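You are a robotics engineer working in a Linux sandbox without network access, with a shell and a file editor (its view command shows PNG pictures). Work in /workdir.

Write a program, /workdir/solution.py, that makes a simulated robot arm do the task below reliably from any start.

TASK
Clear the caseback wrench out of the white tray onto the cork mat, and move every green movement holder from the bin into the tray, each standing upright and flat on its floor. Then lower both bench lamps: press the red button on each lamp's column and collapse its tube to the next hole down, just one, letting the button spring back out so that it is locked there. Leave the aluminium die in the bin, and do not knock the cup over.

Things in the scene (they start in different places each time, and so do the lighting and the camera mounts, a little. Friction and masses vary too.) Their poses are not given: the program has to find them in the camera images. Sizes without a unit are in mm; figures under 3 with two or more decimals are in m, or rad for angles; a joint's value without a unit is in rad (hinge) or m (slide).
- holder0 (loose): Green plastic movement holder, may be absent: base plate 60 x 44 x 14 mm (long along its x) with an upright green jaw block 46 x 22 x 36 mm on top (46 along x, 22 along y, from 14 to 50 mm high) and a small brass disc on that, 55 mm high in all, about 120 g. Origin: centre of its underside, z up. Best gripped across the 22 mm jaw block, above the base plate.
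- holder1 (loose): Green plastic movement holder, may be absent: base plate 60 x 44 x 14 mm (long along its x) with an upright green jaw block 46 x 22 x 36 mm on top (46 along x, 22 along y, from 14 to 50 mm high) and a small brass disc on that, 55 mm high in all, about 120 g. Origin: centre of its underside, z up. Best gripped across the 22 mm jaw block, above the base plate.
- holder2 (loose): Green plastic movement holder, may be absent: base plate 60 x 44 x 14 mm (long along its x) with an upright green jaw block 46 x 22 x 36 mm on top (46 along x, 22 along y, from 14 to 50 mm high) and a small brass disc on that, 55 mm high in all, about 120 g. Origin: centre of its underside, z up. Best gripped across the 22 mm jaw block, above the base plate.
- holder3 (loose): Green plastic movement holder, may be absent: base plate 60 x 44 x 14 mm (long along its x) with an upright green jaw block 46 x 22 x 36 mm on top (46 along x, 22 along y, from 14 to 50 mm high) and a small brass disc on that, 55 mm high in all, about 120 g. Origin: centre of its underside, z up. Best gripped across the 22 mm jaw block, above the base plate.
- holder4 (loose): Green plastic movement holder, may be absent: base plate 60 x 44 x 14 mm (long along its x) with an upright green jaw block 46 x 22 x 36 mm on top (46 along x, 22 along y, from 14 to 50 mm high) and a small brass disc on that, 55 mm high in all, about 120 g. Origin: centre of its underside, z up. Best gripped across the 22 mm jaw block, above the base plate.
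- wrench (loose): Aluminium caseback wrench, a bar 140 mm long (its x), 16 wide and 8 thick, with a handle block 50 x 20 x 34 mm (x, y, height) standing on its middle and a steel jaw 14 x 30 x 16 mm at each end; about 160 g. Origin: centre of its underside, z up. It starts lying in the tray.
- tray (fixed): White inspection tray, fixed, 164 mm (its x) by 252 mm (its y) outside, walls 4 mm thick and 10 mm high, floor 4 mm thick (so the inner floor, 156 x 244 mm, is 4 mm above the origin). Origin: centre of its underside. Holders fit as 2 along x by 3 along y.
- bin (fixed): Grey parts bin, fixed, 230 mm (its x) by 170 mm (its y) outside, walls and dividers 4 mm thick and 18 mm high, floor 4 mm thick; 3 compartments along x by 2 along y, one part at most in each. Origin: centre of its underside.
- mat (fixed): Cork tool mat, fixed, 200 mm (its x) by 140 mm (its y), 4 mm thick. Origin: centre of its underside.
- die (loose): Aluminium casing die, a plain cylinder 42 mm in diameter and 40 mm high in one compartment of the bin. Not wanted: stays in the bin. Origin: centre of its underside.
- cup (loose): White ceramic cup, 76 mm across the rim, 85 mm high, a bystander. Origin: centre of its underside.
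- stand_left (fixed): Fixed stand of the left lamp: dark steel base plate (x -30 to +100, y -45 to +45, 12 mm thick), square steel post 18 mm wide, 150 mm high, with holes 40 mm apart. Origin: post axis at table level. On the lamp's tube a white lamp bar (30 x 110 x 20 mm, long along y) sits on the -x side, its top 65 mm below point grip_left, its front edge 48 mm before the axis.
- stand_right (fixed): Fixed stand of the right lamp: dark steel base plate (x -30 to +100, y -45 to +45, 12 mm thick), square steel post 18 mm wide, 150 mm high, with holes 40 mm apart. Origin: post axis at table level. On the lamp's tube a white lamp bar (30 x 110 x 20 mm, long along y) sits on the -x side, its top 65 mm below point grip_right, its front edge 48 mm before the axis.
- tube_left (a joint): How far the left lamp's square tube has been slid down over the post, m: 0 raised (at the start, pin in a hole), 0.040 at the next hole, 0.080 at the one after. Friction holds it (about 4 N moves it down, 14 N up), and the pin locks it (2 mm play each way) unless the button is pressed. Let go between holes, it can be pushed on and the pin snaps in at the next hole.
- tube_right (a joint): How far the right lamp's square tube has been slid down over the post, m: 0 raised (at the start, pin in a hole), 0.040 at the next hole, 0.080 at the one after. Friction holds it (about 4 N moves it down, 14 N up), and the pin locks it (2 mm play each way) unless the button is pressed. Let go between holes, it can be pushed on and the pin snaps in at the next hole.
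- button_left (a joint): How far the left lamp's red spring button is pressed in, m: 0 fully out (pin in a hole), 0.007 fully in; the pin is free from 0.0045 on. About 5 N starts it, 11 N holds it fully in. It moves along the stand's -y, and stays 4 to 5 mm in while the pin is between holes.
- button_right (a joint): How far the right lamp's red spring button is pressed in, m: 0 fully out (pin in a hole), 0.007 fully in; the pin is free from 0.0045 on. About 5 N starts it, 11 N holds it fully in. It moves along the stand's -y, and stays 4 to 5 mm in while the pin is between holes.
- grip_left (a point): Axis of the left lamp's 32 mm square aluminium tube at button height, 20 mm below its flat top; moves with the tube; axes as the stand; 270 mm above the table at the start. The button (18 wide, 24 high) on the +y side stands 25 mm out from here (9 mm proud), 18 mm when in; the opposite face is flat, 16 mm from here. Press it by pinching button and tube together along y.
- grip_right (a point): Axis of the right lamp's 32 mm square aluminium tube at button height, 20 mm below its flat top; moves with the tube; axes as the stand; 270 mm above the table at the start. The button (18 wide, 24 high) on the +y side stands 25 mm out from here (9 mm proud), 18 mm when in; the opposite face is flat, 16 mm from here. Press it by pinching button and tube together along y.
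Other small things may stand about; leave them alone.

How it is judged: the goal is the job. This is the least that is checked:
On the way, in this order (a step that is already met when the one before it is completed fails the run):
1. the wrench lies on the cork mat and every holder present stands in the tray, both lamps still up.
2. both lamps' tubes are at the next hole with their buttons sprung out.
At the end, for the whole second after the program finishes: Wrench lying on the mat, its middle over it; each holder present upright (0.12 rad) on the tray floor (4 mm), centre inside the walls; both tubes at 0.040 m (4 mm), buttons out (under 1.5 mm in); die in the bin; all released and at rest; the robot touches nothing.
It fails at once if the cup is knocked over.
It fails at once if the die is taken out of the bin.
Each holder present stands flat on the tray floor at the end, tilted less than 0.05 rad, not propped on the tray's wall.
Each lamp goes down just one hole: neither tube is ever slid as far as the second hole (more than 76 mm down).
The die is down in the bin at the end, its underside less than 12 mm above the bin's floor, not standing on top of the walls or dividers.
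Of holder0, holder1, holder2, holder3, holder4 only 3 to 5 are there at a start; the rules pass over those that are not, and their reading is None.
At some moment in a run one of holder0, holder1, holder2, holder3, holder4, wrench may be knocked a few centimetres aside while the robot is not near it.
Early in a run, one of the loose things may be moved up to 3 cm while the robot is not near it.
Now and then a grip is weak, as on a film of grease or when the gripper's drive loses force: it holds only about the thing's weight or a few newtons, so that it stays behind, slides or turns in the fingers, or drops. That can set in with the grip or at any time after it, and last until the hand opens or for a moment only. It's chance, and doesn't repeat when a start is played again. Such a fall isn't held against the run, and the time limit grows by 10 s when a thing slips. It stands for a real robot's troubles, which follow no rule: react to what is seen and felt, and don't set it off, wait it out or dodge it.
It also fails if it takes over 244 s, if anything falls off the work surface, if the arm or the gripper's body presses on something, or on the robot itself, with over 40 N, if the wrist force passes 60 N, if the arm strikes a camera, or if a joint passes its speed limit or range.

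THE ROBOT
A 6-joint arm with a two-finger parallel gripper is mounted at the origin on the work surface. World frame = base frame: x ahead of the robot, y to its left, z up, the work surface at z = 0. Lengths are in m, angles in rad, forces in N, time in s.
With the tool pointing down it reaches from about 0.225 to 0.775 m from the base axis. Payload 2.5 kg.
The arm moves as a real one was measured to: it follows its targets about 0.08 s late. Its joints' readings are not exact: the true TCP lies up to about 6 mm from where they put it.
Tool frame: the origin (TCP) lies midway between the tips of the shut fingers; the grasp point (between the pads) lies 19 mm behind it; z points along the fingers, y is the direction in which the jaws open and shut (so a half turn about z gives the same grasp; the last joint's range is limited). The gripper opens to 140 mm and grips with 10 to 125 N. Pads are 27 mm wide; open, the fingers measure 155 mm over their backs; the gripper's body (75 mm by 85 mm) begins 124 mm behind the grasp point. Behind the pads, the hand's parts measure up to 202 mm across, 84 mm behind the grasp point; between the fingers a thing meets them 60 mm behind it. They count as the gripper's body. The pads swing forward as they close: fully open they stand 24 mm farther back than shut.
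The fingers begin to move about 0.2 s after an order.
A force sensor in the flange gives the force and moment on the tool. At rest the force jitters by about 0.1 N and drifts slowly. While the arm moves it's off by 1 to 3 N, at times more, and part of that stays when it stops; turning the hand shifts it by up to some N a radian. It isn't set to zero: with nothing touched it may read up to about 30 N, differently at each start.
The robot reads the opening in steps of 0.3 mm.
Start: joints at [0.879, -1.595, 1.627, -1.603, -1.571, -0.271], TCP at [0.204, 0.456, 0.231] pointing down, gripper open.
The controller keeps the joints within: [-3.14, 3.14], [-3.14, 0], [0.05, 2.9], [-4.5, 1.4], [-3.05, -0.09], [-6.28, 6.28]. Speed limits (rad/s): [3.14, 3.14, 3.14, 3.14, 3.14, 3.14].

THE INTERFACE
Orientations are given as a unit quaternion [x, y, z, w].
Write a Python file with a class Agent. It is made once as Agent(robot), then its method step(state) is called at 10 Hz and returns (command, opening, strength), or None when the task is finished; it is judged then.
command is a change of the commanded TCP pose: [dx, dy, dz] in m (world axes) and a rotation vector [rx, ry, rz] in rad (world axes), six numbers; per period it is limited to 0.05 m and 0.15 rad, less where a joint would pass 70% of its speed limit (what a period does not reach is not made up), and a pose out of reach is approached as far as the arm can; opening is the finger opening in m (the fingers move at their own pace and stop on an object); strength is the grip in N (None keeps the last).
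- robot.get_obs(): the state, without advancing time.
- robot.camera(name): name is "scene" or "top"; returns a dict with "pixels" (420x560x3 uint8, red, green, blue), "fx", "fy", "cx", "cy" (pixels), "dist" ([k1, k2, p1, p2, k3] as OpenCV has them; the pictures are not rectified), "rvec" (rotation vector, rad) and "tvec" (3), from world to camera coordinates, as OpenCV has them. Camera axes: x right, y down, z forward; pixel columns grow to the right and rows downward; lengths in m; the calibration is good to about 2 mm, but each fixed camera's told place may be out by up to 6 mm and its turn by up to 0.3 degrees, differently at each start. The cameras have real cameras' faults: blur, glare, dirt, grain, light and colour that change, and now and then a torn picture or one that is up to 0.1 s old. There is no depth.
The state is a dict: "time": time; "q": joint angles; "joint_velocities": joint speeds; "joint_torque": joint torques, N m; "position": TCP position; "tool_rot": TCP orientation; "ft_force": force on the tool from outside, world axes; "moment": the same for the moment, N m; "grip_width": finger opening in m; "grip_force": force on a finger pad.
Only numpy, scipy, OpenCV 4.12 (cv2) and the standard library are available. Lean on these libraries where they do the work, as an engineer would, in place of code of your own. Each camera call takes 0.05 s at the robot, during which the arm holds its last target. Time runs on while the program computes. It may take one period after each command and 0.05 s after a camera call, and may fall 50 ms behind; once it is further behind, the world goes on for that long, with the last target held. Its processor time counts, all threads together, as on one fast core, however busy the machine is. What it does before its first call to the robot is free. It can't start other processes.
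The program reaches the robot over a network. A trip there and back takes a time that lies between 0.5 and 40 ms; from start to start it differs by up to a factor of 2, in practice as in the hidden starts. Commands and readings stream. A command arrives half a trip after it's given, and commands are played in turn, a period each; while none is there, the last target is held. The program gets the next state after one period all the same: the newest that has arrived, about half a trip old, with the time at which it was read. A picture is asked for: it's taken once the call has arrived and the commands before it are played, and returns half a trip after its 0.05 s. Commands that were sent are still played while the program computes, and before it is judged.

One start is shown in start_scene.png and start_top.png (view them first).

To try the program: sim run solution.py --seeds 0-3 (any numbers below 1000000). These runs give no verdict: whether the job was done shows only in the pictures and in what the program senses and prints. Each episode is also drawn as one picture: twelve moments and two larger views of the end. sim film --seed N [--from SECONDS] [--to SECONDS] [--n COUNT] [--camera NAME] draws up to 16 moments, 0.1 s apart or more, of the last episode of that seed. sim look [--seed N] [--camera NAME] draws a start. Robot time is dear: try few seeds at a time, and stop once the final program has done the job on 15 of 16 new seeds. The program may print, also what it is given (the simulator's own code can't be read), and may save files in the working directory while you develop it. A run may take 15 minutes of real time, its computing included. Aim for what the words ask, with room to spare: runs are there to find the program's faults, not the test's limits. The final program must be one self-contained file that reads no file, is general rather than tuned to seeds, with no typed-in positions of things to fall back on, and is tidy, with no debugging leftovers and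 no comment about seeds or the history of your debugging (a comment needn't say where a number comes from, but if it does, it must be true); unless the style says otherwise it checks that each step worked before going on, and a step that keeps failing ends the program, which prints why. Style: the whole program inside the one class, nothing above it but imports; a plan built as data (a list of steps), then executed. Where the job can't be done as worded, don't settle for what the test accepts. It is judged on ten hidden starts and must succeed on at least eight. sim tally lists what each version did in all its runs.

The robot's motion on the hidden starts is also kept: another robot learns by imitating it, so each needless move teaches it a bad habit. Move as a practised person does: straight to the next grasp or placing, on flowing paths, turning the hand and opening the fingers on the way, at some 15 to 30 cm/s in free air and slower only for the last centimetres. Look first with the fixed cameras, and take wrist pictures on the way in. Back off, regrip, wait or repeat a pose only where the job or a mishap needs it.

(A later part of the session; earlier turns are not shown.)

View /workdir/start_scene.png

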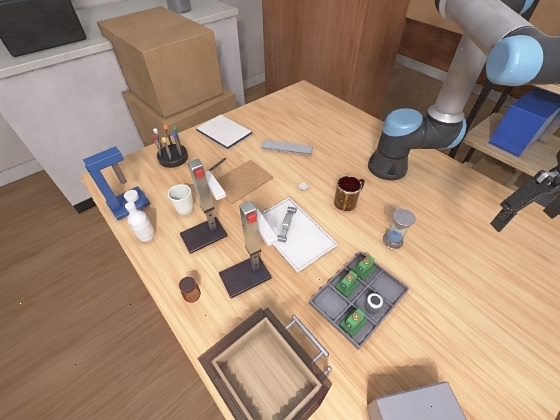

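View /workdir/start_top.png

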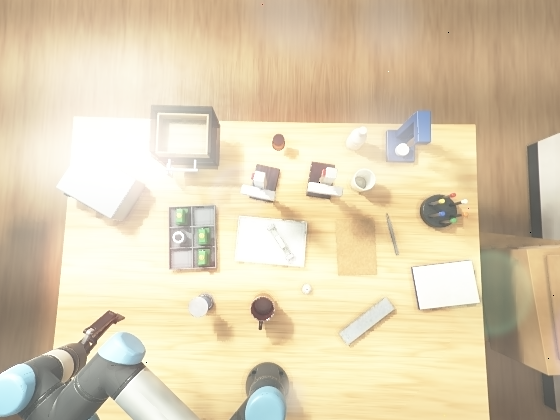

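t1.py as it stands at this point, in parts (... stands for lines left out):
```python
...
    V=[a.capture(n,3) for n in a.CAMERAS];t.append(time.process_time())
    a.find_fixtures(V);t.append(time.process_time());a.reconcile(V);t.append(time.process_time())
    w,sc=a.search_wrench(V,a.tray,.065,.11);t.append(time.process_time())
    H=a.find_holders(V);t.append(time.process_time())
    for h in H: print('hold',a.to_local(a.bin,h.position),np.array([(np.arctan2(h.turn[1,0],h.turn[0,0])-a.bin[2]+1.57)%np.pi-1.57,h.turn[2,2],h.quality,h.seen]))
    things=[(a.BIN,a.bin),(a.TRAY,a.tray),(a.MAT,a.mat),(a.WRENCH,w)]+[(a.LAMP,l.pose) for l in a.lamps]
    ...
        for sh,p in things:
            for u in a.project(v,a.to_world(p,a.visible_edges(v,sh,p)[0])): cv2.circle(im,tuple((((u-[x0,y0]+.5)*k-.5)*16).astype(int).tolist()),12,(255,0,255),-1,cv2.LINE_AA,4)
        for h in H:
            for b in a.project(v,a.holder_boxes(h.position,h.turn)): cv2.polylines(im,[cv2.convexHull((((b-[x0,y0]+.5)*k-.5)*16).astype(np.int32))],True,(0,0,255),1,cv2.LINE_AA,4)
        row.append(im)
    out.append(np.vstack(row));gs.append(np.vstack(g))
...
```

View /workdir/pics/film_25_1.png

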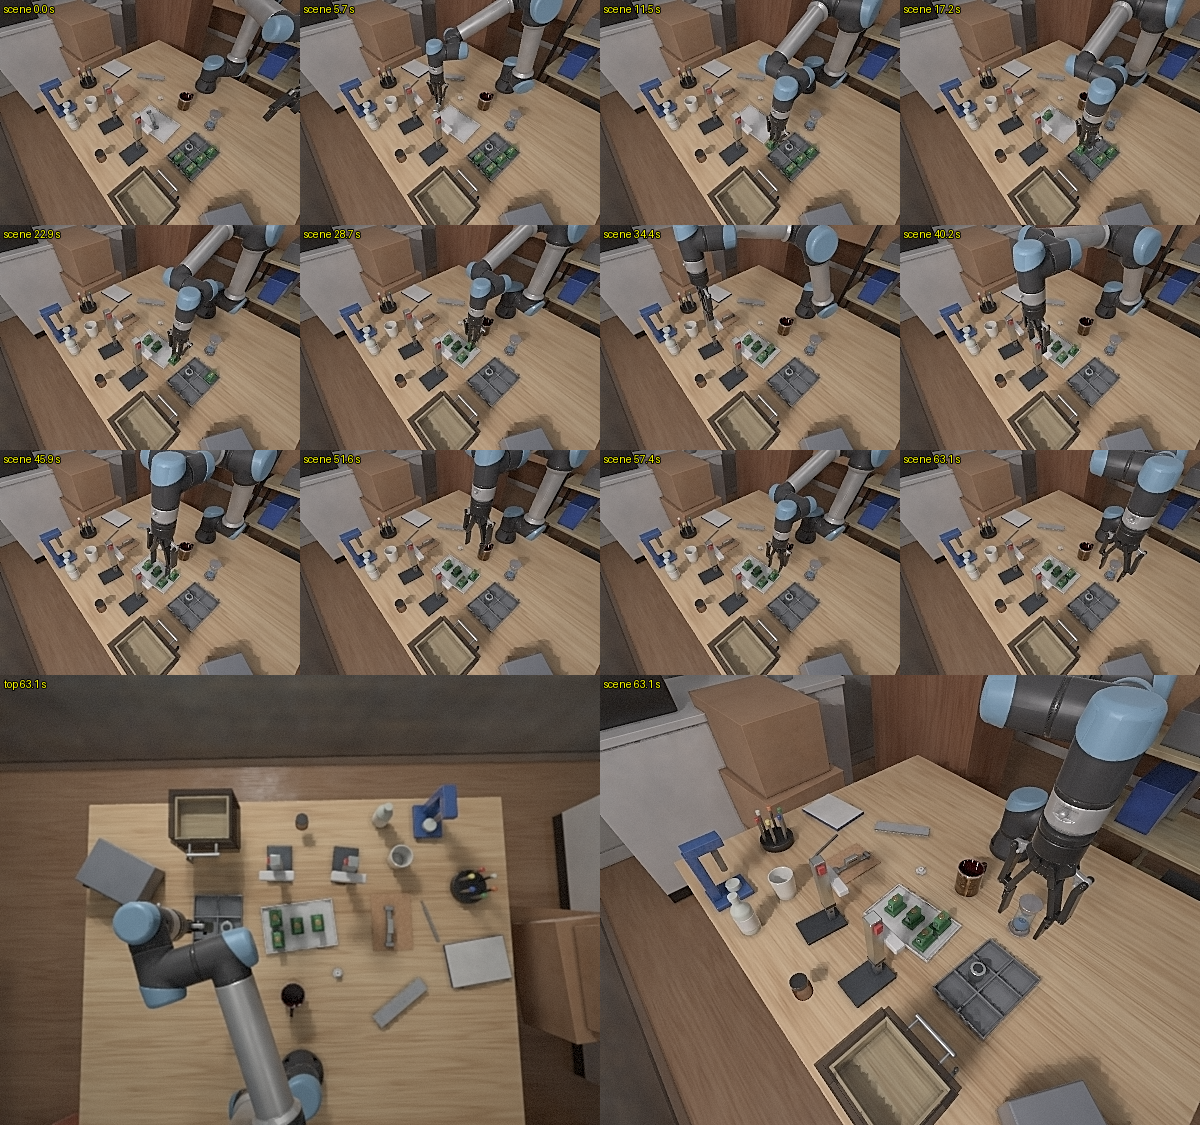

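```bash
cd /workdir; cat > e6.py <<'E'
from ed import *
P='src.py'
sub(P,'0.28, 0.05, 0.9, 1.3','0.28, 0.045, 0.9, 1.3')
sub(P,'    GRIP = 20.0\n','    GRIP, PINCH = 15.0, 17.0\n    CLUTTER_HEIGHT = 0.15  # allowed for away from the bin, the tray and the mat\n')
sub(P,'    BUTTON_HEIGHT = 0.27\n','    BUTTON_HEIGHT, TUBE_TOP = 0.27, 0.29\n')
sub(P,'''        self.holder_count = 0
''','''        self.holder_count = 0
        self.work_area = self.wrench_contrast = None
        self.offsets = []
        self.offset = np.zeros(3)  # from where the cameras see a thing to where the arm finds it
        self.slipped = False
''')
sub(P,'''                + [(self.inspect, *self.above_lamp(self.lamps[0]))]
                + [(self.lower_lamp, lamp) for lamp in self.lamps]
                + [(self.inspect, *self.lookout())])''','''                + [(self.inspect, self.lamps[0].pose, self.TUBE_TOP + 0.03)]
                + [(self.lower_lamp, lamp) for lamp in self.lamps]
                + [(self.inspect, self.bin, self.TUBE_TOP - 0.01)])''')
repl(P,'clear_wrench','''
    def clear_wrench(self):
        """Moves the wrench onto the mat, unless it is there."""
        for attempt in itertools.count():
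            if self.wrench_on_mat():
                return
            self.require(attempt < self.TRIES, "the wrench could not be brought onto the mat")
            tip = np.r_[self.wrench[:2], 0.016]
            trouble = yield from self.pick(tip, self.hand_down(self.wrench[2]), 0.07, (0.012, 0.045),
                                           self.wrench_has_moved)
            if not trouble:
                trouble = yield from self.put(np.r_[self.mat[:2], tip[2]], self.hand_down(self.mat[2]), 0.08)
                self.wrench = np.r_[(self.position - self.offset)[:2], self.mat[2]]
            if not trouble:
                self.survey()
            elif trouble != "moved":
                yield from self.step_aside()
                self.relocate_wrench()
''')
repl(P,'fill_tray','''
    def fill_tray(self, count):
        """Moves holders until so many stand in the tray."""
        failures = 0
        while (before := sum(map(self.is_seated, self.holders))) < count:
            self.require(failures < self.TRIES, "a holder could not be found or stood in the tray")
            holder = self.next_holder()
            if holder is None:
                trouble = "missing"
            elif holder.turn[2, 2] < 0.6:
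                trouble = yield from self.stand_up(holder)
            else:
                trouble = yield from self.move_holder(holder)
            if not trouble:
                self.survey()
            elif trouble != "moved":
                yield from self.look_again(trouble)
            failures += sum(map(self.is_seated, self.holders)) <= before
''')
repl(P,'inspect','''
    def inspect(self, pose, height):
        """Looks over the bench, the hand above a pose, and puts right what has been knocked out of place."""
        for attempt in itertools.count():
            yield from self.go(np.r_[pose[:2], height], self.hand_down(pose[2]), self.LAMP_OPENING)
            for frames in (1, 3):
                self.track_wrench(self.survey(frames))
                if self.wrench_on_mat() and sum(map(self.is_seated, self.holders)) >= self.holder_count:
                    return
            self.require(attempt < self.TRIES, "the wrench and the holders do not stay in place")
            yield from self.clear_wrench()
            yield from self.fill_tray(self.holder_count)
''')
repl(P,'lower_lamp','''
    def lower_lamp(self, lamp):
        """Slides a tube down one hole; feels that the pin has caught and sees that it is the right hole."""
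        for _ in range(self.TRIES):
            if lamp.drop < 0.008:
                locked = yield from self.slide_tube(lamp, self.HOLE_PITCH)
            else:
                if lamp.drop > self.HOLE_PITCH - 0.002:
                    yield from self.slide_tube(lamp, self.HOLE_PITCH - 0.01)
                locked = yield from self.push_tube(lamp)
            lamp.drop = self.tube_drop(lamp, 1)
            if abs(lamp.drop - self.HOLE_PITCH) > 0.01:
                lamp.drop = self.tube_drop(lamp, 3)
            self.log('lamp',locked,lamp.drop,self.offset) #DBG
            if locked:
                lamp.drop = self.HOLE_PITCH * round(lamp.drop / self.HOLE_PITCH)
                if lamp.drop == self.HOLE_PITCH:
                    return
        raise RuntimeError("a lamp could not be locked at the next hole")

    # ------------------------------------------------------------------ the lamps

    def slide_tube(self, lamp, drop):
        """Pinches button and tube, slides them to a drop and lets go. Returns whether the button sprang out."""
        tip = self.to_world(lamp.pose, [0, 0.001, self.BUTTON_HEIGHT - 0.021 - lamp.drop])
        if (yield from self.go(tip, self.hand_down(lamp.pose[2]), self.LAMP_OPENING, gently=0.005)):
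            return False
        across = self.spin(lamp.pose[2])[:, 1]
        self.opening, self.strength = 0.02, self.PINCH
        yield from self.hold(2)
        rest = self.state["ft_force"]
        pressed = False
        for _ in range(25):
            push = (self.state["ft_force"] - rest) @ across
            pressed = 0.0325 < self.state["grip_width"] < 0.0355
            if pressed and abs(push) < 3:
                break
            yield self.command(self.position + across * np.clip(1.2e-4 * push, -0.003, 0.003))
        sprung = True
        if pressed:
            centred = self.position + across * ((self.state["position"] - self.position) @ across)
            self.offset = centred - tip
            yield from self.follow([centred - (drop - lamp.drop) * self.UP], gently=np.inf, limit=14)
            lamp.drop = drop
            # At this opening a pad still touches a button that has sprung out, but not one that is held in.
            self.opening = 0.044
            yield from self.await_fingers()
            yield from self.hold(1)
            sprung = self.state["grip_force"] > 1 and (self.state["ft_force"] - rest) @ across > 1
            self.log('feel',self.state["grip_force"],(self.state["ft_force"] - rest) @ across) #DBG
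        self.opening = self.LAMP_OPENING
        yield from self.hold(1)
        return sprung

    def push_tube(self, lamp):
        """Pushes a tube that is between holes down by its top. Returns whether the pin stopped it."""
        above = np.r_[lamp.pose[:2], self.TUBE_TOP - lamp.drop + 0.02]
        yield from self.go(above, self.hand_down(lamp.pose[2]))
        self.opening = 0.002
        yield from self.await_fingers()
        lowest = np.r_[self.position[:2], self.TUBE_TOP - self.HOLE_PITCH - 0.012]
        stopped = yield from self.follow([lowest], gently=np.inf, limit=15, creep=0.025)
        yield from self.follow([above + self.offset])
        self.opening = self.LAMP_OPENING
        return stopped is not None

    def tube_drop(self, lamp, frames):
        """How far down a lamp's tube is seen to be."""
        view = self.capture("scene", frames)
        view.clear = self.clear_mask(view, lamps=False)
        eye, drops, scores = view.eye, np.arange(0, 0.07, 0.001), []
        for drop in drops:
            view.eye = eye + drop * self.UP
            scores.append(self.edge_scores([view], self.LAMP[2:], lamp.pose[None, :2], lamp.pose[2])[0])
        self.log('drops',np.round(scores[::5],2).tolist()) #DBG
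        return drops[np.argmax(scores)]
''')
sub(P,'def clear_mask(self, view):','def clear_mask(self, view, lamps=True):')
sub(P,'''        for lamp in self.lamps:
            boxes = self.to_world''','''        for lamp in self.lamps if lamps else ():
            boxes = self.to_world''')
repl(P,'move_holder','''
    def move_holder(self, holder):
        """Takes a holder by its jaw block and stands it in a free slot. Returns what went wrong, if anything."""
        slot = self.free_slot(holder)
        self.require(slot is not None, "there is no room left in the tray")
        height = 0.022
        tip, turn = holder.position + height * holder.turn[:, 2], self.nearer(holder.turn @ self.DOWN)
        opening, _ = self.best_opening(tip, turn, 0.022, holder)
        trouble = yield from self.pick(tip, turn, opening, (0.017, 0.03),
                                       lambda view: self.holder_has_moved(view, holder), holder)
        if trouble:
            return trouble
        slot = next(place for place in (self.free_slot(holder), slot) if place is not None)
        trouble = yield from self.put(slot + height * self.UP, self.hand_down(self.tray[2]), 0.044)
        if not trouble:
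            self.holders.append(SimpleNamespace(
                position=slot, turn=self.spin(self.tray[2]), centre=slot + self.HOLDER_MIDDLE * self.UP,
                quality=0.5, seen=0, left_at=None if self.slipped else self.position))
        return trouble
''')
repl(P,'stand_up','''
    def stand_up(self, holder):
        """Takes a fallen holder with the hand leaning one way and sets it on its base leaning the other way."""
        fall = np.arccos(holder.turn[2, 2])
        heading = self.spin(np.arctan2(holder.turn[1, 2], holder.turn[0, 2]))
        width = 0.046 if abs(holder.turn[2, 0]) < abs(holder.turn[2, 1]) else 0.022
        grasps = []
        for lean in (0.8, 0.6, 0.4, 0.25):
            turn = self.nearer(heading @ self.pitch(lean) @ self.DOWN)
            tip = holder.position + 0.037 * holder.turn[:, 2] + 0.01 * turn[:, 2]
            tip[2] = max(tip[2], 0.009 + 0.0135 * np.sin(lean))
            opening, room = self.best_opening(tip, turn, width, holder)
            grasps.append((min(room, 0.008) + 0.004 * lean, lean, tip, turn, opening))
        _, lean, tip, turn, opening = max(grasps, key=lambda grasp: grasp[0])

        places = self.level_places(holder)
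        self.require(len(places), "there is no room to stand a fallen holder up")
        options = []
        for side in (1, -1):
            swing = self.spin(self.tray[2] + side * np.pi / 2) @ self.pitch(-min(fall, lean + 1.05)) @ heading.T
            base = (self.holder_boxes(holder.position, holder.turn)[0] - tip) @ swing.T
            tips = places - [*base.mean(0)[:2], base[:, 2].min()]
            room = self.hand_clearance(tips, swing @ turn, width + 0.026, holder)
            costs = (np.linalg.norm(tips - tip, axis=1) + 0.05 * Rotation.from_matrix(swing).magnitude()
                     - 50 * np.minimum(room, 0.015))
            options.append((costs.min(), tips[costs.argmin()], swing @ turn))
        _, new_tip, new_turn = min(options, key=lambda option: option[0])
        self.log('standup',fall,lean,width,opening,tip,new_tip,[o[0] for o in options]) #DBG

        trouble = yield from self.pick(tip, turn, opening, (width - 0.006, width + 0.024), holder=holder)
        if not trouble:
            trouble = yield from self.put(new_tip - 0.003 * self.UP, new_turn, 0.06, lift=0.09, gently=0.02)
        return trouble or "stood up"

    def best_opening(self, tip, turn, width, holder):
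        """The opening that leaves most room both inside and outside the fingers, and that room."""
        openings = width + np.array([0.044, 0.038, 0.032, 0.026, 0.02, 0.016])
        rooms = [min((o - width) / 2, self.hand_clearance(tip, turn, o, holder)) for o in openings]
        return openings[np.argmax(rooms)], max(rooms)
''')
repl(P,'pick','''
    def pick(self, tip, turn, opening, widths, has_moved=None, holder=None):
        """Reaches for a thing, glancing at it on the way in, and grips it. Returns what went wrong, if anything."""
        trouble = yield from self.go(tip, turn, opening, gently=0.03, has_moved=has_moved)
        if trouble == "moved" or self.position[2] > tip[2] + 0.01:
            return trouble
        for attempt in range(2):
            self.opening, self.strength = 0.0, self.GRIP
            yield from self.hold(1)
            if holder is not None and attempt == 0:
                self.survey(in_hand=holder)
            yield from self.await_fingers()
            self.log('grip',self.state['grip_width'],self.state['grip_force'],opening) #DBG
            if not widths[0] < self.state["grip_width"] < widths[1]:
                return "missed"
            if self.state["grip_force"] > 0.5 * self.GRIP:
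                return None
            self.opening = opening
            yield from self.await_fingers()
        return "weak"
''')
repl(P,'put','''
    def put(self, tip, turn, radius, lift=0.022, gently=0.012):
        """Carries a held thing of some radius to a pose and lets go. Returns what went wrong, if anything."""
        self.slipped = False
        width = self.state["grip_width"]
        load = SimpleNamespace(radius=radius, depth=tip[2] - self.FLOOR + lift, width=width)
        trouble = yield from self.go(tip, turn, gently=gently, load=load)
        if trouble == "slipped":
            load.depth += 0.015
            trouble = yield from self.go(tip, turn, gently=0.035, load=load)
        if trouble == "touched" and np.linalg.norm(self.position - self.offset - tip) < 0.03:
            trouble = None
        self.opening = width + 0.026
        yield from self.hold(1)
        return trouble
''')
repl(P,'step_back','''
    def look_again(self, trouble):
        """After a mishap, finds the holders from just above it or, failing that, with the arm out of the way."""
        self.log('LOOK AGAIN',trouble) #DBG
        if trouble == "dropped":
            self.survey(3)
            if len(self.holders) == self.holder_count and all(
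                    self.is_seated(h) or (h.seen > 0.8 and h.quality > 0.45 and h.turn[2, 2] > 0.999)
                    for h in self.holders):
                return
        yield from self.step_aside()
        for fixture in (self.bin, self.mat):
            if len(self.holders) < self.holder_count:
                yield from self.go(np.r_[fixture[:2], self.position[2]], self.hand_down(fixture[2]))
                self.survey(3)

    def step_aside(self):
        """Lets go, moves to the right of where it was, so that the arm hides nothing there, and looks."""
        self.log('ASIDE') #DBG
        if self.opening == 0:
            self.opening = self.state["grip_width"] + 0.02
        y = min(self.position[1], 0.6 * self.position[1]) - 0.15
        yield from self.go(np.array([self.tray[0], max(y, self.mat[1] - 0.15), 0.15]), self.hand_down(0))
        self.survey(3)
''')
repl(P,'first_look','''
    def first_look(self):
        views = [self.capture(name, 3) for name in self.CAMERAS]
        self.find_fixtures(views)
        self.reconcile(views)
        corners = [self.to_world(pose, shape[0, self.CORNERS])[:, :2]
                   for pose, shape in ((self.bin, self.BIN), (self.tray, self.TRAY), (self.mat, self.MAT))]
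        self.work_area = ConvexHull(np.concatenate(corners)).equations
        self.die = self.find_die(views)
        self.wrench, score = self.search_wrench(views, self.tray, 0.04, 0.105)
        self.require(score > 0.1, "cannot find the wrench")
        self.wrench_contrast = self.refine(views[1:], self.WRENCH, self.wrench, (0.002,))[1]
        self.holders = self.find_holders(views, undisturbed=True)
        self.holder_count = len(self.holders)
        self.require(self.holders, "cannot find any holder")
''')
repl(P,'survey','''
    def survey(self, frames=1, in_hand=None):
        """Updates the holders and the die, and returns the views. What is hidden is taken to be where it was."""
        views = [self.capture(name, frames) for name in self.CAMERAS]
        if in_hand is not None:
            self.holders = [h for h in self.holders if h is not in_hand]
            for view in views:
                self.paint(view.clear, self.project(view, self.holder_boxes(in_hand.position, in_hand.turn, 0.012)), 0)
        found = sorted(self.find_holders(views), key=lambda h: -h.quality)
        held = in_hand is not None
        self.holder_count = max(self.holder_count, held + sum(h.quality > 0.4 and h.seen > 1.7 for h in found))
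        for known in self.holders:
            match = next((h for h in found if np.linalg.norm(known.centre - h.centre) < 0.035), None)
            if match is not None:
                self.learn_offset(known, match)
            elif self.share_seen(views, self.holder_boxes(known.position, known.turn)) < 1.2:
                found.append(known)
        self.holders = found[:self.holder_count - held]
        if self.share_seen(views, self.to_world(self.bin, self.BIN[:, self.CORNERS])) > 1.9:
            self.die = self.find_die(views)
        self.log('survey',*[f"\\n      {(1e3*self.to_local(self.tray,h.position)).round()} yaw {(np.arctan2(h.turn[1,0],h.turn[0,0])-self.tray[2]+1.57)%np.pi-1.57:.2f} up {h.turn[2,2]:.2f} q {h.quality:.2f} seen {h.seen:.1f} {self.is_seated(h)}" for h in found]) #DBG
        return views

    def learn_offset(self, known, seen):
        """The fingers centre a holder, so where it is seen afterwards tells the cameras' sideways error."""
        if known.left_at is None or seen is known:
            return
        across = self.spin(self.tray[2])[:, 1]
        error = (known.left_at - seen.position) @ across
        if seen.seen < 1.3:
            seen.left_at = known.left_at
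        elif abs(error) < 0.014:
            self.offsets.append(error)
            self.offset = np.median(self.offsets) * across
''')
sub(P,'seen=(told / np.maximum(area, 1)).sum())','seen=(told / np.maximum(area, 1)).sum(), left_at=None)')
repl(P,'holder_boxes','''
    def holder_boxes(self, position, turn, margin=0.0):
        return (self.HOLDER + margin * np.array([-1, 1] * 3))[:, self.CORNERS] @ turn.T + position
''')
sub(P,'''            if known.turn[2, 2] > 0.999 and np.linalg.norm((known.centre - place)[:2]) < 0.02:
                same = self.fit_holder(patches, known.centre, known.turn, budget=40)
                if np.linalg.norm(same.centre - known.centre) < 0.012 and same.quality > min(known.quality - 0.1, 0.45):
                    return same
''','''            if known.turn[2, 2] > 0.999 and np.linalg.norm((known.centre - place)[:2]) < 0.03:
                same = self.fit_holder(patches, known.centre, known.turn, budget=40)
                shift = np.linalg.norm(same.centre - known.centre)
                if same.seen < 1.3 and shift < 0.008 and same.quality > 0.2:
                    return known
                if shift < (0.005 if known.seen else 0.014) and same.quality > min(known.quality - 0.12, 0.45):
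                    return same
''')
sub(P,'if apart and holder.quality > 0.05 and holder.seen > 0.6:','''trusted = any(holder is known for known in self.holders)
            if apart and (trusted or (holder.quality > 0.05 and holder.seen > 0.75)):''')
sub(P,'''            if turn[:, 2] @ (view.eye - position) > 0:
                self.paint(mask, [3 * (self.project(view, disc) - corner)], 0)
            inside = patch[mask.view(bool)]
            sums.append((inside.sum(), np.count_nonzero(inside), inside.size))''','''            brass = 0
            if turn[:, 2] @ (view.eye - position) > 0:
                self.paint(mask, [3 * (self.project(view, disc) - corner)], 2)
                brass = -patch[mask == 2].sum()
            inside = patch[mask == 1]
            sums.append((inside.sum() + 0.7 * brass, np.count_nonzero(inside), inside.size))''')
repl(P,'track_wrench','''
    def track_wrench(self, views):
        """Follows the wrench if it is in sight and has been knocked aside."""
        if self.share_seen(views, self.to_world(self.wrench, self.WRENCH[:, self.CORNERS])) < 0.7:
            return
        _, here = self.refine(views, self.WRENCH, self.wrench, (0.004, 0.002))
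        self.log('wrench',self.wrench,_,here) #DBG
        if here < 0.2:
            pose, score = self.search_wrench(views, self.wrench, 0.06, 0.06)
            self.log('wrench search',pose,score) #DBG
            if score > max(here + 0.05, 0.15):
                self.wrench = pose

    def relocate_wrench(self):
        """Finds the wrench after a mishap, starting near where it was last."""
        views = [self.capture(name, 3) for name in self.CAMERAS]
        self.wrench, score = self.search_wrench(views, np.r_[self.wrench[:2], 0], 0.07, 0.12)
        if score < 0.17:
            self.wrench, score = self.search_wrench(views, (self.tray + self.mat) / 2, 0.12, 0.3)
        self.log('relocate',self.wrench,score) #DBG
        self.require(score > 0.1, "cannot find the wrench again")
        self.wrench_contrast = self.refine(views[1:], self.WRENCH, self.wrench, (0.002,))[1]
''')
repl(P,'wrench_has_moved','''
    def wrench_has_moved(self, view):
        """Whether one picture shows the wrench elsewhere; if so its pose is updated."""
        _, here = self.refine([view], self.WRENCH, self.wrench, (0.002,))
        self.log('glance',here,self.wrench_contrast) #DBG
        if here > 0.7 * self.wrench_contrast:
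            return False
        views = [view, self.capture("top")]
        _, here = self.refine(views, self.WRENCH, self.wrench, (0.002,))
        pose, score = self.search_wrench(views, self.wrench, 0.05, 0.05)
        self.log('glance search',self.wrench,here,pose,score) #DBG
        if score < here + 0.05:
            return False
        self.wrench, self.wrench_contrast = pose, 0
        return True
''')
repl(P,'holder_has_moved','''
    def holder_has_moved(self, view, holder):
        """Whether one picture shows a holder elsewhere; if so all are looked at afresh."""
        patches = self.holder_patches([view], self.holder_evidence([view]), holder.centre)
        now = self.fit_holder(patches, holder.centre, holder.turn, budget=40)
        self.log('glance',now.centre-holder.centre,now.quality,now.seen) #DBG
        shift = np.linalg.norm(now.centre - holder.centre)
        if now.seen < 0.7 or (shift < 0.008 and now.quality > -0.3):
            return False
        self.holders = [h for h in self.holders if h is not holder]
        self.survey()
        return True
''')
repl(P,'expect_holder','''
    def next_holder(self):
        """The waiting holder nearest to the tray or, if the tray has no room, the one that is in the way."""
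        waiting = [h for h in self.holders if not self.is_seated(h)]
        holder = min(waiting, key=lambda h: np.abs(self.to_local(self.tray, h.centre)[:2]) @ [0.1, 1], default=None)
        if holder is None or self.free_slot(holder) is not None:
            return holder
        return max(filter(self.is_seated, self.holders), key=self.distance_to_slot, default=holder)
''')
sub(P,'< [0.078, 0.122]','< [0.077, 0.121]')
repl(P,'obstacles','''
    def level_places(self, holder):
        """Places in the tray or on the bare bench beside it where a holder has room to stand."""
        bare = self.outside(self.bin, self.BIN[0], 0.04) & self.outside(self.mat, self.MAT[0], 0.04)
        places = self.bench + self.FLOOR * self.UP * ~self.outside(self.tray, self.TRAY[0], 0)[..., None]
        places = places[::2, ::2][(bare & (self.beyond_work_area(self.bench) < 0.03))[::2, ::2]]
        return places[self.gaps(places, holder) > 0.046]

    def beyond_work_area(self, points):
        return (points[..., :2] @ self.work_area[:, :2].T + self.work_area[:, 2]).max(-1)

    def obstacles(self, skip=None):
        """The known things as (position, rotation, boxes)."""
        flat = [(self.bin, self.BIN_WALLS), (self.tray, self.TRAY_WALLS), (self.die, self.DIE)]
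        if self.wrench_on_mat():
            flat.append((self.wrench, self.WRENCH))
        return ([(np.r_[pose[:2], 0], self.spin(pose[2]), boxes) for pose, boxes in flat]
                + [(np.r_[lamp.pose[:2], -lamp.drop], self.spin(lamp.pose[2]), self.LAMP) for lamp in self.lamps]
                + [(h.position, h.turn, self.HOLDER) for h in self.holders if h is not skip])
''')
repl(P,'gaps','''
    def gaps(self, points, skip, above=0.0):
        """Each point's distance from the nearest known thing that reaches above some height."""
        distances = []
        for position, turn, boxes in self.obstacles(skip):
            boxes = boxes[(boxes[:, self.CORNERS] @ turn[2]).max(1) + position[2] > above]
            local = ((points - position) @ turn)[..., None, :]
            apart = np.linalg.norm(local - local.clip(boxes[:, 0::2], boxes[:, 1::2]), axis=-1)
            distances.append(apart.min(-1, initial=1))
        return np.min(distances, axis=0)
''')
sub(P,'''        return (self.gaps(balls[:, :3] @ turn.T + np.asarray(tip)[..., None, :], skip) - balls[:, 3]).min(-1)''',
'''        centres = balls[:, :3] @ turn.T + tip[..., None, :]
        return (self.gaps(centres, skip, centres[..., 2].min() - 0.01) - balls[:, 3]).min(-1)''')
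repl(P,'skyline','''
    def skyline(self, line, radius):
        """For each point of a line over the bench, the height of what stands within a radius of it."""
        near_lamp = distance.cdist(line, [lamp.pose[:2] for lamp in self.lamps]).min(1) < 0.12
        heights = np.where((self.beyond_work_area(line) > 0.02) & ~near_lamp, self.CLUTTER_HEIGHT, self.FLOOR)
        for position, turn, boxes in self.obstacles():
            points = self.edge_points(boxes)[0] @ turn.T + position
            near = distance.cdist(line, points[:, :2]) < np.where(points[:, 2] > 0.21, 0.075, radius)
            heights = np.maximum(heights, (near * points[:, 2]).max(1))
        return heights
''')
repl(P,'above_lamp',''); repl(P,'lookout','')
repl(P,'go','''
    def await_fingers(self):
        """Waits until the fingers have their opening, or have stopped on something."""
        widths = [self.state["grip_width"]]
        while abs(widths[-1] - self.opening) > 0.004 and len(widths) < 20:
            gripping = self.opening < widths[-1] and self.state["grip_force"] > 0.8 * self.strength
            recent = 2 if gripping else 5
            if len(widths) >= recent and np.ptp(widths[-recent:]) < 0.001:
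                return
            yield from self.hold(1)
            widths.append(self.state["grip_width"])

    def go(self, tip, turn, opening=None, gently=0.0, load=None, has_moved=None):
        """Moves over the known things to a pose as the cameras see it. Returns what stopped it, if anything."""
        if load is None:
            yield from self.await_fingers()
        start = self.position - self.offset
        first, last = (point - np.r_[0.03 * axis[:2], 0] for point, axis in ((start, self.turn[:, 2]), (tip, turn[:, 2])))
        shares = np.linspace(0, 1, 40)
        line = first[:2] + shares[:, None] * (last - first)[:2]
        heights = self.skyline(line, load.radius) + load.depth if load else self.skyline(line, 0.05) + 0.03
        heights[[0, -1]] = np.maximum(heights[[0, -1]], [start[2], tip[2]])
        # The way is the upper hull of those heights: the shortest one that clears them.
        hull = ConvexHull(np.r_[np.c_[shares, heights], [[0, -1], [1, -1]]]).vertices
        corners = [np.r_[line[i], heights[i]] for i in sorted(hull) if i < len(line)]
        if np.linalg.norm((tip - start)[:2]) < 0.008 and np.trace(turn.T @ self.turn) > 2.9 and load is None:
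            corners = []
        return (yield from self.follow(np.array(corners + [tip]) + self.offset, turn, opening, gently, load, has_moved))
''')
sub(P,'def trajectory(self, corners, turn, gently):','def trajectory(self, corners, turn, gently, creep):')
sub(P,'= self.CREEP\n        speed[[0, -1]] = 0','= creep\n        speed[[0, -1]] = max(self.velocity @ (points[1] - points[0]) / spacing, 0) * (length > 0.08), 0')
sub(P,"        self.position, self.turn = position, turn\n","        self.position, self.turn, self.velocity = position, turn, change[:3] / self.PERIOD\n")
sub(P,"        self.strength = self.GRIP\n","        self.velocity, self.strength = np.zeros(3), self.GRIP\n")
sub(P,"self.position)) > 0.004:","self.position)) > 0.008:")
repl(P,'follow','''
    def follow(self, corners, turn=None, opening=None, gently=0.0, load=None, has_moved=None, limit=8, creep=CREEP):
        """Runs through a path, creeping over its last part, and takes a new opening on the way.

        Stops early, saying why, on a touch, on a load that slips or drops, or on a target that has moved.
        """
        forces = [self.state["ft_force"]]
        for position, rotation, gone, left in self.trajectory(corners, self.turn if turn is None else turn, gently, creep):
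            if opening is not None and (gone > 0.03 or left < 0.1):
                self.opening = opening
            if has_moved and left < 0.085:
                if gone > 0.05 and has_moved(self.capture("scene")):
                    self.log('moved') #DBG
                    return "moved"
                has_moved = None
            yield self.command(position, rotation)
            push = self.state["ft_force"] - np.median(forces[-8:], axis=0)
            forces.append(self.state["ft_force"])
            if (left < gently and push[2] > limit) or push[2] > 15 or np.linalg.norm(push) > 25:
                self.log('touched',push,left) #DBG
                yield self.command(np.array(self.state["position"]))
                return "touched"
            if load:
                narrowed = load.width - self.state["grip_width"]
                if narrowed > 0.4 * load.width:
                    self.log('dropped') #DBG
                    return "dropped"
                if not self.slipped and left > gently and (self.state["grip_force"] < 0.7 * self.GRIP or abs(narrowed) > 0.001):
                    self.log('slipped',narrowed,self.state["grip_force"]) #DBG
                    self.slipped = True
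                    return "slipped"
        return None
''')
sub(P,'''    def to_world(self''','''    @staticmethod
    def pitch(angle):
        return Rotation.from_euler("y", angle).as_matrix()

    def to_world(self''')
sub(P,'import distance','import ConvexHull, distance')
sub(P,'TRIES = 4','TRIES = 6')
E
python3 e6.py; sed -i 's/^if os.path.exists.*/from src import Agent/; /^else: from perc/d; s/a.find_holders(V)/a.find_holders(V,True)/' t1.py; time ./go.sh 0 2 5 11
```

```text
seed 0: ran (54.64 s, 3.27 s of it while the program computed)
  peaks (forces smoothed over 0.04 s; joint_speed as a share of its limit): {'wrist_N': 12.52, 'joint_speed': 0.36}
  printed:
    3.5 glance 0.2041 0.2501
    5.2 grip 0.0192 16.2733 0.07
    9.3 glance [-0.0019 -0.0011  0.    ] 0.4409 1.0
    11.0 grip 0.0214 16.3796 0.066
    13.2 near [0.6   0.356 0.022] 2187.6946 0.3852 2.0 [(2423, np.float64(1.0)), (1675, np.float64(-0.07)), (1678, np.float64(-0.07))]
    13.2 near [0.52  0.352 0.022] 2125.9385 0.4008 1.9831 [(2208, np.float64(1.0)), (1596, np.float64(-0.09)), (1594, np.float64(-0.09))]
    15.3 glance [-0.0027 -0.0006  0.    ] 0.2623 1.0
    16.5 near [ 0.484 -0.116  0.022] 1559.043 0.3814 2.0 [(1655, np.float64(1.0)), (1455, np.float64(-0.5)), (1482, np.float64(-0.12))]
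    16.9 grip 0.0214 15.4587 0.066
    20.8 glance [-0.0031 -0.0016  0.    ] 0.183 1.0
    22.1 near [ 0.488 -0.044  0.022] 953.5158 0.2276 2.0 [(1088, np.float64(0.99)), (1060, np.float64(-0.03)), (1046, np.float64(0.09))]
    22.5 grip 0.0214 17.3978 0.066
    24.6 near [0.596 0.356 0.022] 1328.6842 0.2338 2.0 [(1510, np.float64(0.99)), (1182, np.float64(-0.05)), (1188, np.float64(-0.05))]
    26.4 glance [-0.0012 -0.0014  0.    ] 0.183 1.0
    28.0 grip 0.0214 17.8511 0.066
    32.6 near [ 0.492 -0.116  0.022] 1843.8903 0.4525 2.0 [(1888, np.float64(1.0)), (1800, np.float64(-0.04)), (1796, np.float64(-0.05))]
    32.6 near [0.46  0.032 0.022] 1609.3438 0.3742 2.0 [(1695, np.float64(1.0)), (1526, np.float64(0.05)), (1460, np.float64(-0.03))]
    32.6 near [0.552 0.024 0.022] 1793.7102 0.4106 1.9868 [(1873, np.float64(1.0)), (1494, np.float64(0.13)), (1514, np.float64(0.21))]
    32.6 wrench [ 0.503 -0.299 -0.15 ] [ 0.499  -0.295  -0.1786] 0.1803
    32.6 wrench search [ 0.4988 -0.2957  2.9714] 0.1867
    36.1 feel 2.6964 4.8403
    36.2 drops [0.19, 0.2, 0.22, 0.21, 0.23, 0.21, 0.24, 0.26, 0.25, 0.22, 0.2, 0.2, 0.18, 0.17]
    36.2 lamp True 0.037 [ 0.     -0.0012  0.    ]
    40.1 feel 2.8267 6.7665
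    40.2 drops [0.11, 0.16, 0.21, 0.25, 0.27, 0.23, 0.22, 0.24, 0.23, 0.18, 0.17, 0.15, 0.14, 0.14]
    40.2 drops [0.15, 0.19, 0.21, 0.27, 0.3, 0.26, 0.24, 0.26, 0.25, 0.21, 0.18, 0.17, 0.16, 0.15]
    40.2 lamp True 0.018 [0.0003 0.0004 0.    ]
    44.0 drops [0.2, 0.23, 0.26, 0.3, 0.32, 0.29, 0.29, 0.34, 0.31, 0.25, 0.2, 0.17, 0.15, 0.13]
    44.0 lamp True 0.035 [0.0003 0.0004 0.    ]
    46.0 near [0.46  0.036 0.022] 1925.5584 0.4525 2.0 [(2001, np.float64(1.0)), (1518, np.float64(-0.42)), (1569, np.float64(-0.31))]
    46.0 wrench [ 0.503 -0.299 -0.15 ] [ 0.501  -0.295  -0.1786] 0.2789
    46.0 wrench [ 0.503 -0.299 -0.15 ] [ 0.501  -0.295  -0.1786] 0.2844
    47.8 glance [-0.0039 -0.0038  0.    ] 0.5329 0.981
    49.0 near [ 0.476 -0.116  0.022] 373.9082 0.0917 2.0 [(670, np.float64(-0.33)), (496, np.float64(1.0)), (1029, np.float64(-0.02))]
    49.0 near [ 0.504 -0.044  0.022] 1063.2588 0.2867 1.7231 [(1239, np.float64(0.98)), (1020, np.float64(-0.19)), (858, np.float64(0.17))]
    49.7 grip 0.0214 16.9512 0.066
    50.7 near [ 0.484 -0.116  0.022] 961.1558 0.235 2.0 [(1062, np.float64(1.0)), (1037, np.float64(-0.08)), (1049, np.float64(-0.08))]
    50.7 near [ 0.488 -0.044  0.022] 1361.4306 0.3635 1.7448 [(1470, np.float64(0.99)), (1145, np.float64(-0.13)), (1089, np.float64(-0.21))]
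    53.0 near [0.552 0.024 0.022] 1898.5107 0.443 1.9674 [(1971, np.float64(1.0)), (1691, np.float64(0.07)), (1689, np.float64(0.08))]
    53.0 wrench [ 0.503 -0.299 -0.15 ] [ 0.501  -0.297  -0.1786] 0.2813
    Done: wrench on the mat, 4 holders in the tray, both lamps locked one hole down.
seed 0 drawn, picture: /workdir/pics/film_26_0.png
1 run
seed 2: ran (36.97 s, 1.18 s of it while the program computed)
  peaks (forces smoothed over 0.04 s; joint_speed as a share of its limit): {'wrist_N': 11.44, 'joint_speed': 0.38}
  printed:
    3.2 glance 0.2954 0.342
    4.8 grip 0.0192 16.667 0.07
    9.0 glance [-0.0008 -0.0008  0.    ] 0.6114 1.0
    10.7 grip 0.0214 18.1171 0.066
    14.7 glance [-0.0005 -0.0012  0.    ] 0.5428 1.0
    16.4 grip 0.0214 15.8808 0.06
    20.2 glance [0. 0. 0.] 0.5498 1.0
    21.9 grip 0.0214 16.2801 0.066
    26.1 wrench [ 0.491 -0.307 -0.1  ] [ 0.493  -0.295  -0.1857] 0.1821
    26.1 wrench search [ 0.4925 -0.295   2.9629] 0.1868
    29.2 feel 2.6887 5.0957
    29.3 drops [0.22, 0.27, 0.29, 0.31, 0.35, 0.34, 0.31, 0.35, 0.38, 0.37, 0.34, 0.32, 0.3, 0.26]
    29.3 lamp True 0.04 [-0.0005 -0.0048  0.    ]
    33.3 feel 2.715 4.9272
    33.4 drops [0.18, 0.2, 0.24, 0.29, 0.3, 0.28, 0.26, 0.3, 0.31, 0.28, 0.25, 0.22, 0.2, 0.2]
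    33.4 lamp True 0.04 [-0.0007 -0.0032  0.    ]
    35.4 wrench [ 0.491 -0.307 -0.1  ] [ 0.489  -0.299  -0.1571] 0.2512
    Done: wrench on the mat, 3 holders in the tray, both lamps locked one hole down.
seed 2 drawn, picture: /workdir/pics/film_27_2.png
1 run
seed 5: ran (50.95 s, 1.59 s of it while the program computed)
  peaks (forces smoothed over 0.04 s; joint_speed as a share of its limit): {'wrist_N': 9.84, 'joint_speed': 0.35}
  printed:
    3.2 glance 0.2368 0.3288
    4.9 grip 0.0195 15.2168 0.07
    5.1 slipped 0.0 8.0135
    5.3 dropped
    5.4 ASIDE
    6.7 relocate [ 0.5065 -0.0322  0.0643] 0.3256
    8.1 glance 0.3204 0.3149
    9.8 grip 0.0195 15.5231 0.07
    14.0 glance [-0.0021 -0.0015  0.    ] 0.7261 1.0
    15.7 grip 0.0214 17.3766 0.066
    19.3 glance [-0.002  -0.0021  0.    ] 0.5355 1.0
    20.9 grip 0.0214 16.1646 0.066
    24.2 glance [-0.0017 -0.0006  0.    ] 0.7197 1.0
    25.9 grip 0.0214 16.5613 0.066
    29.6 glance [-0.0025 -0.0009  0.    ] 0.6729 1.0
    31.2 grip 0.0214 16.5634 0.066
    34.5 glance [-0.0023 -0.0018  0.    ] 0.5556 1.0
    36.2 grip 0.0214 15.8948 0.048
    40.5 wrench [ 0.468 -0.299 -0.08 ] [ 0.468 -0.295 -0.08 ] 0.2697
    43.2 feel 2.6405 5.2176
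    43.4 drops [0.24, 0.27, 0.28, 0.3, 0.34, 0.37, 0.38, 0.43, 0.44, 0.42, 0.39, 0.37, 0.34, 0.28]
    43.4 lamp True 0.038 [-0.0001 -0.0013  0.    ]
    47.3 feel 2.6449 5.959
    47.4 drops [0.18, 0.18, 0.19, 0.21, 0.26, 0.26, 0.26, 0.27, 0.29, 0.29, 0.27, 0.24, 0.21, 0.19]
    47.4 lamp True 0.042 [-0.0001 -0.0014  0.    ]
    49.4 wrench [ 0.468 -0.299 -0.08 ] [ 0.468 -0.295 -0.08 ] 0.2761
    Done: wrench on the mat, 5 holders in the tray, both lamps locked one hole down.
seed 5 drawn, picture: /workdir/pics/film_28_5.png
1 run
seed 11: ran (36.98 s, 0.87 s of it while the program computed)
  peaks (forces smoothed over 0.04 s; joint_speed as a share of its limit): {'wrist_N': 13.98, 'joint_speed': 0.35}
  printed:
    2.8 glance 0.3349 0.374
    4.6 grip 0.0192 16.2718 0.07
    8.7 glance [-0.0003 -0.0018  0.    ] 0.6311 1.0
    10.3 grip 0.0214 16.9018 0.066
    14.6 glance [-0.0002 -0.0009  0.    ] 0.6919 1.0
    15.8 near [0.572 0.34  0.022] 1764.257 0.3766 1.7442 [(1776, np.float64(1.0)), (1311, np.float64(-0.13)), (1295, np.float64(-0.15))]
    16.2 grip 0.0214 16.8336 0.066
    20.3 glance [ 0.0001 -0.      0.    ] 0.5898 1.0
    21.5 near [ 0.512 -0.02   0.022] 2392.4008 0.5653 1.9958 [(2398, np.float64(1.0)), (2041, np.float64(-0.2)), (2300, np.float64(0.36))]
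    22.0 grip 0.0214 15.5719 0.066
    26.2 wrench [ 0.521 -0.312 -0.   ] [ 0.521  -0.302   0.0857] 0.1775
    26.2 wrench search [ 0.521  -0.302   0.0929] 0.1784
    29.3 feel 2.786 5.7991
    29.4 drops [0.11, 0.13, 0.15, 0.17, 0.2, 0.23, 0.24, 0.27, 0.26, 0.24, 0.22, 0.2, 0.19, 0.16]
    29.4 lamp True 0.036 [ 0.0004 -0.0007  0.    ]
    33.4 feel 2.6968 4.9725
    33.5 drops [0.13, 0.13, 0.16, 0.21, 0.25, 0.25, 0.24, 0.27, 0.31, 0.28, 0.23, 0.21, 0.21, 0.19]
    33.5 lamp True 0.039 [ 0.0003 -0.0004  0.    ]
    35.5 wrench [ 0.521 -0.312 -0.   ] [ 0.521  -0.31   -0.0571] 0.2888
    Done: wrench on the mat, 3 holders in the tray, both lamps locked one hole down.
seed 11 drawn, picture: /workdir/pics/film_29_11.png
1 run

real	5m29.560s
user	0m0.176s
sys	0m0.057s
```

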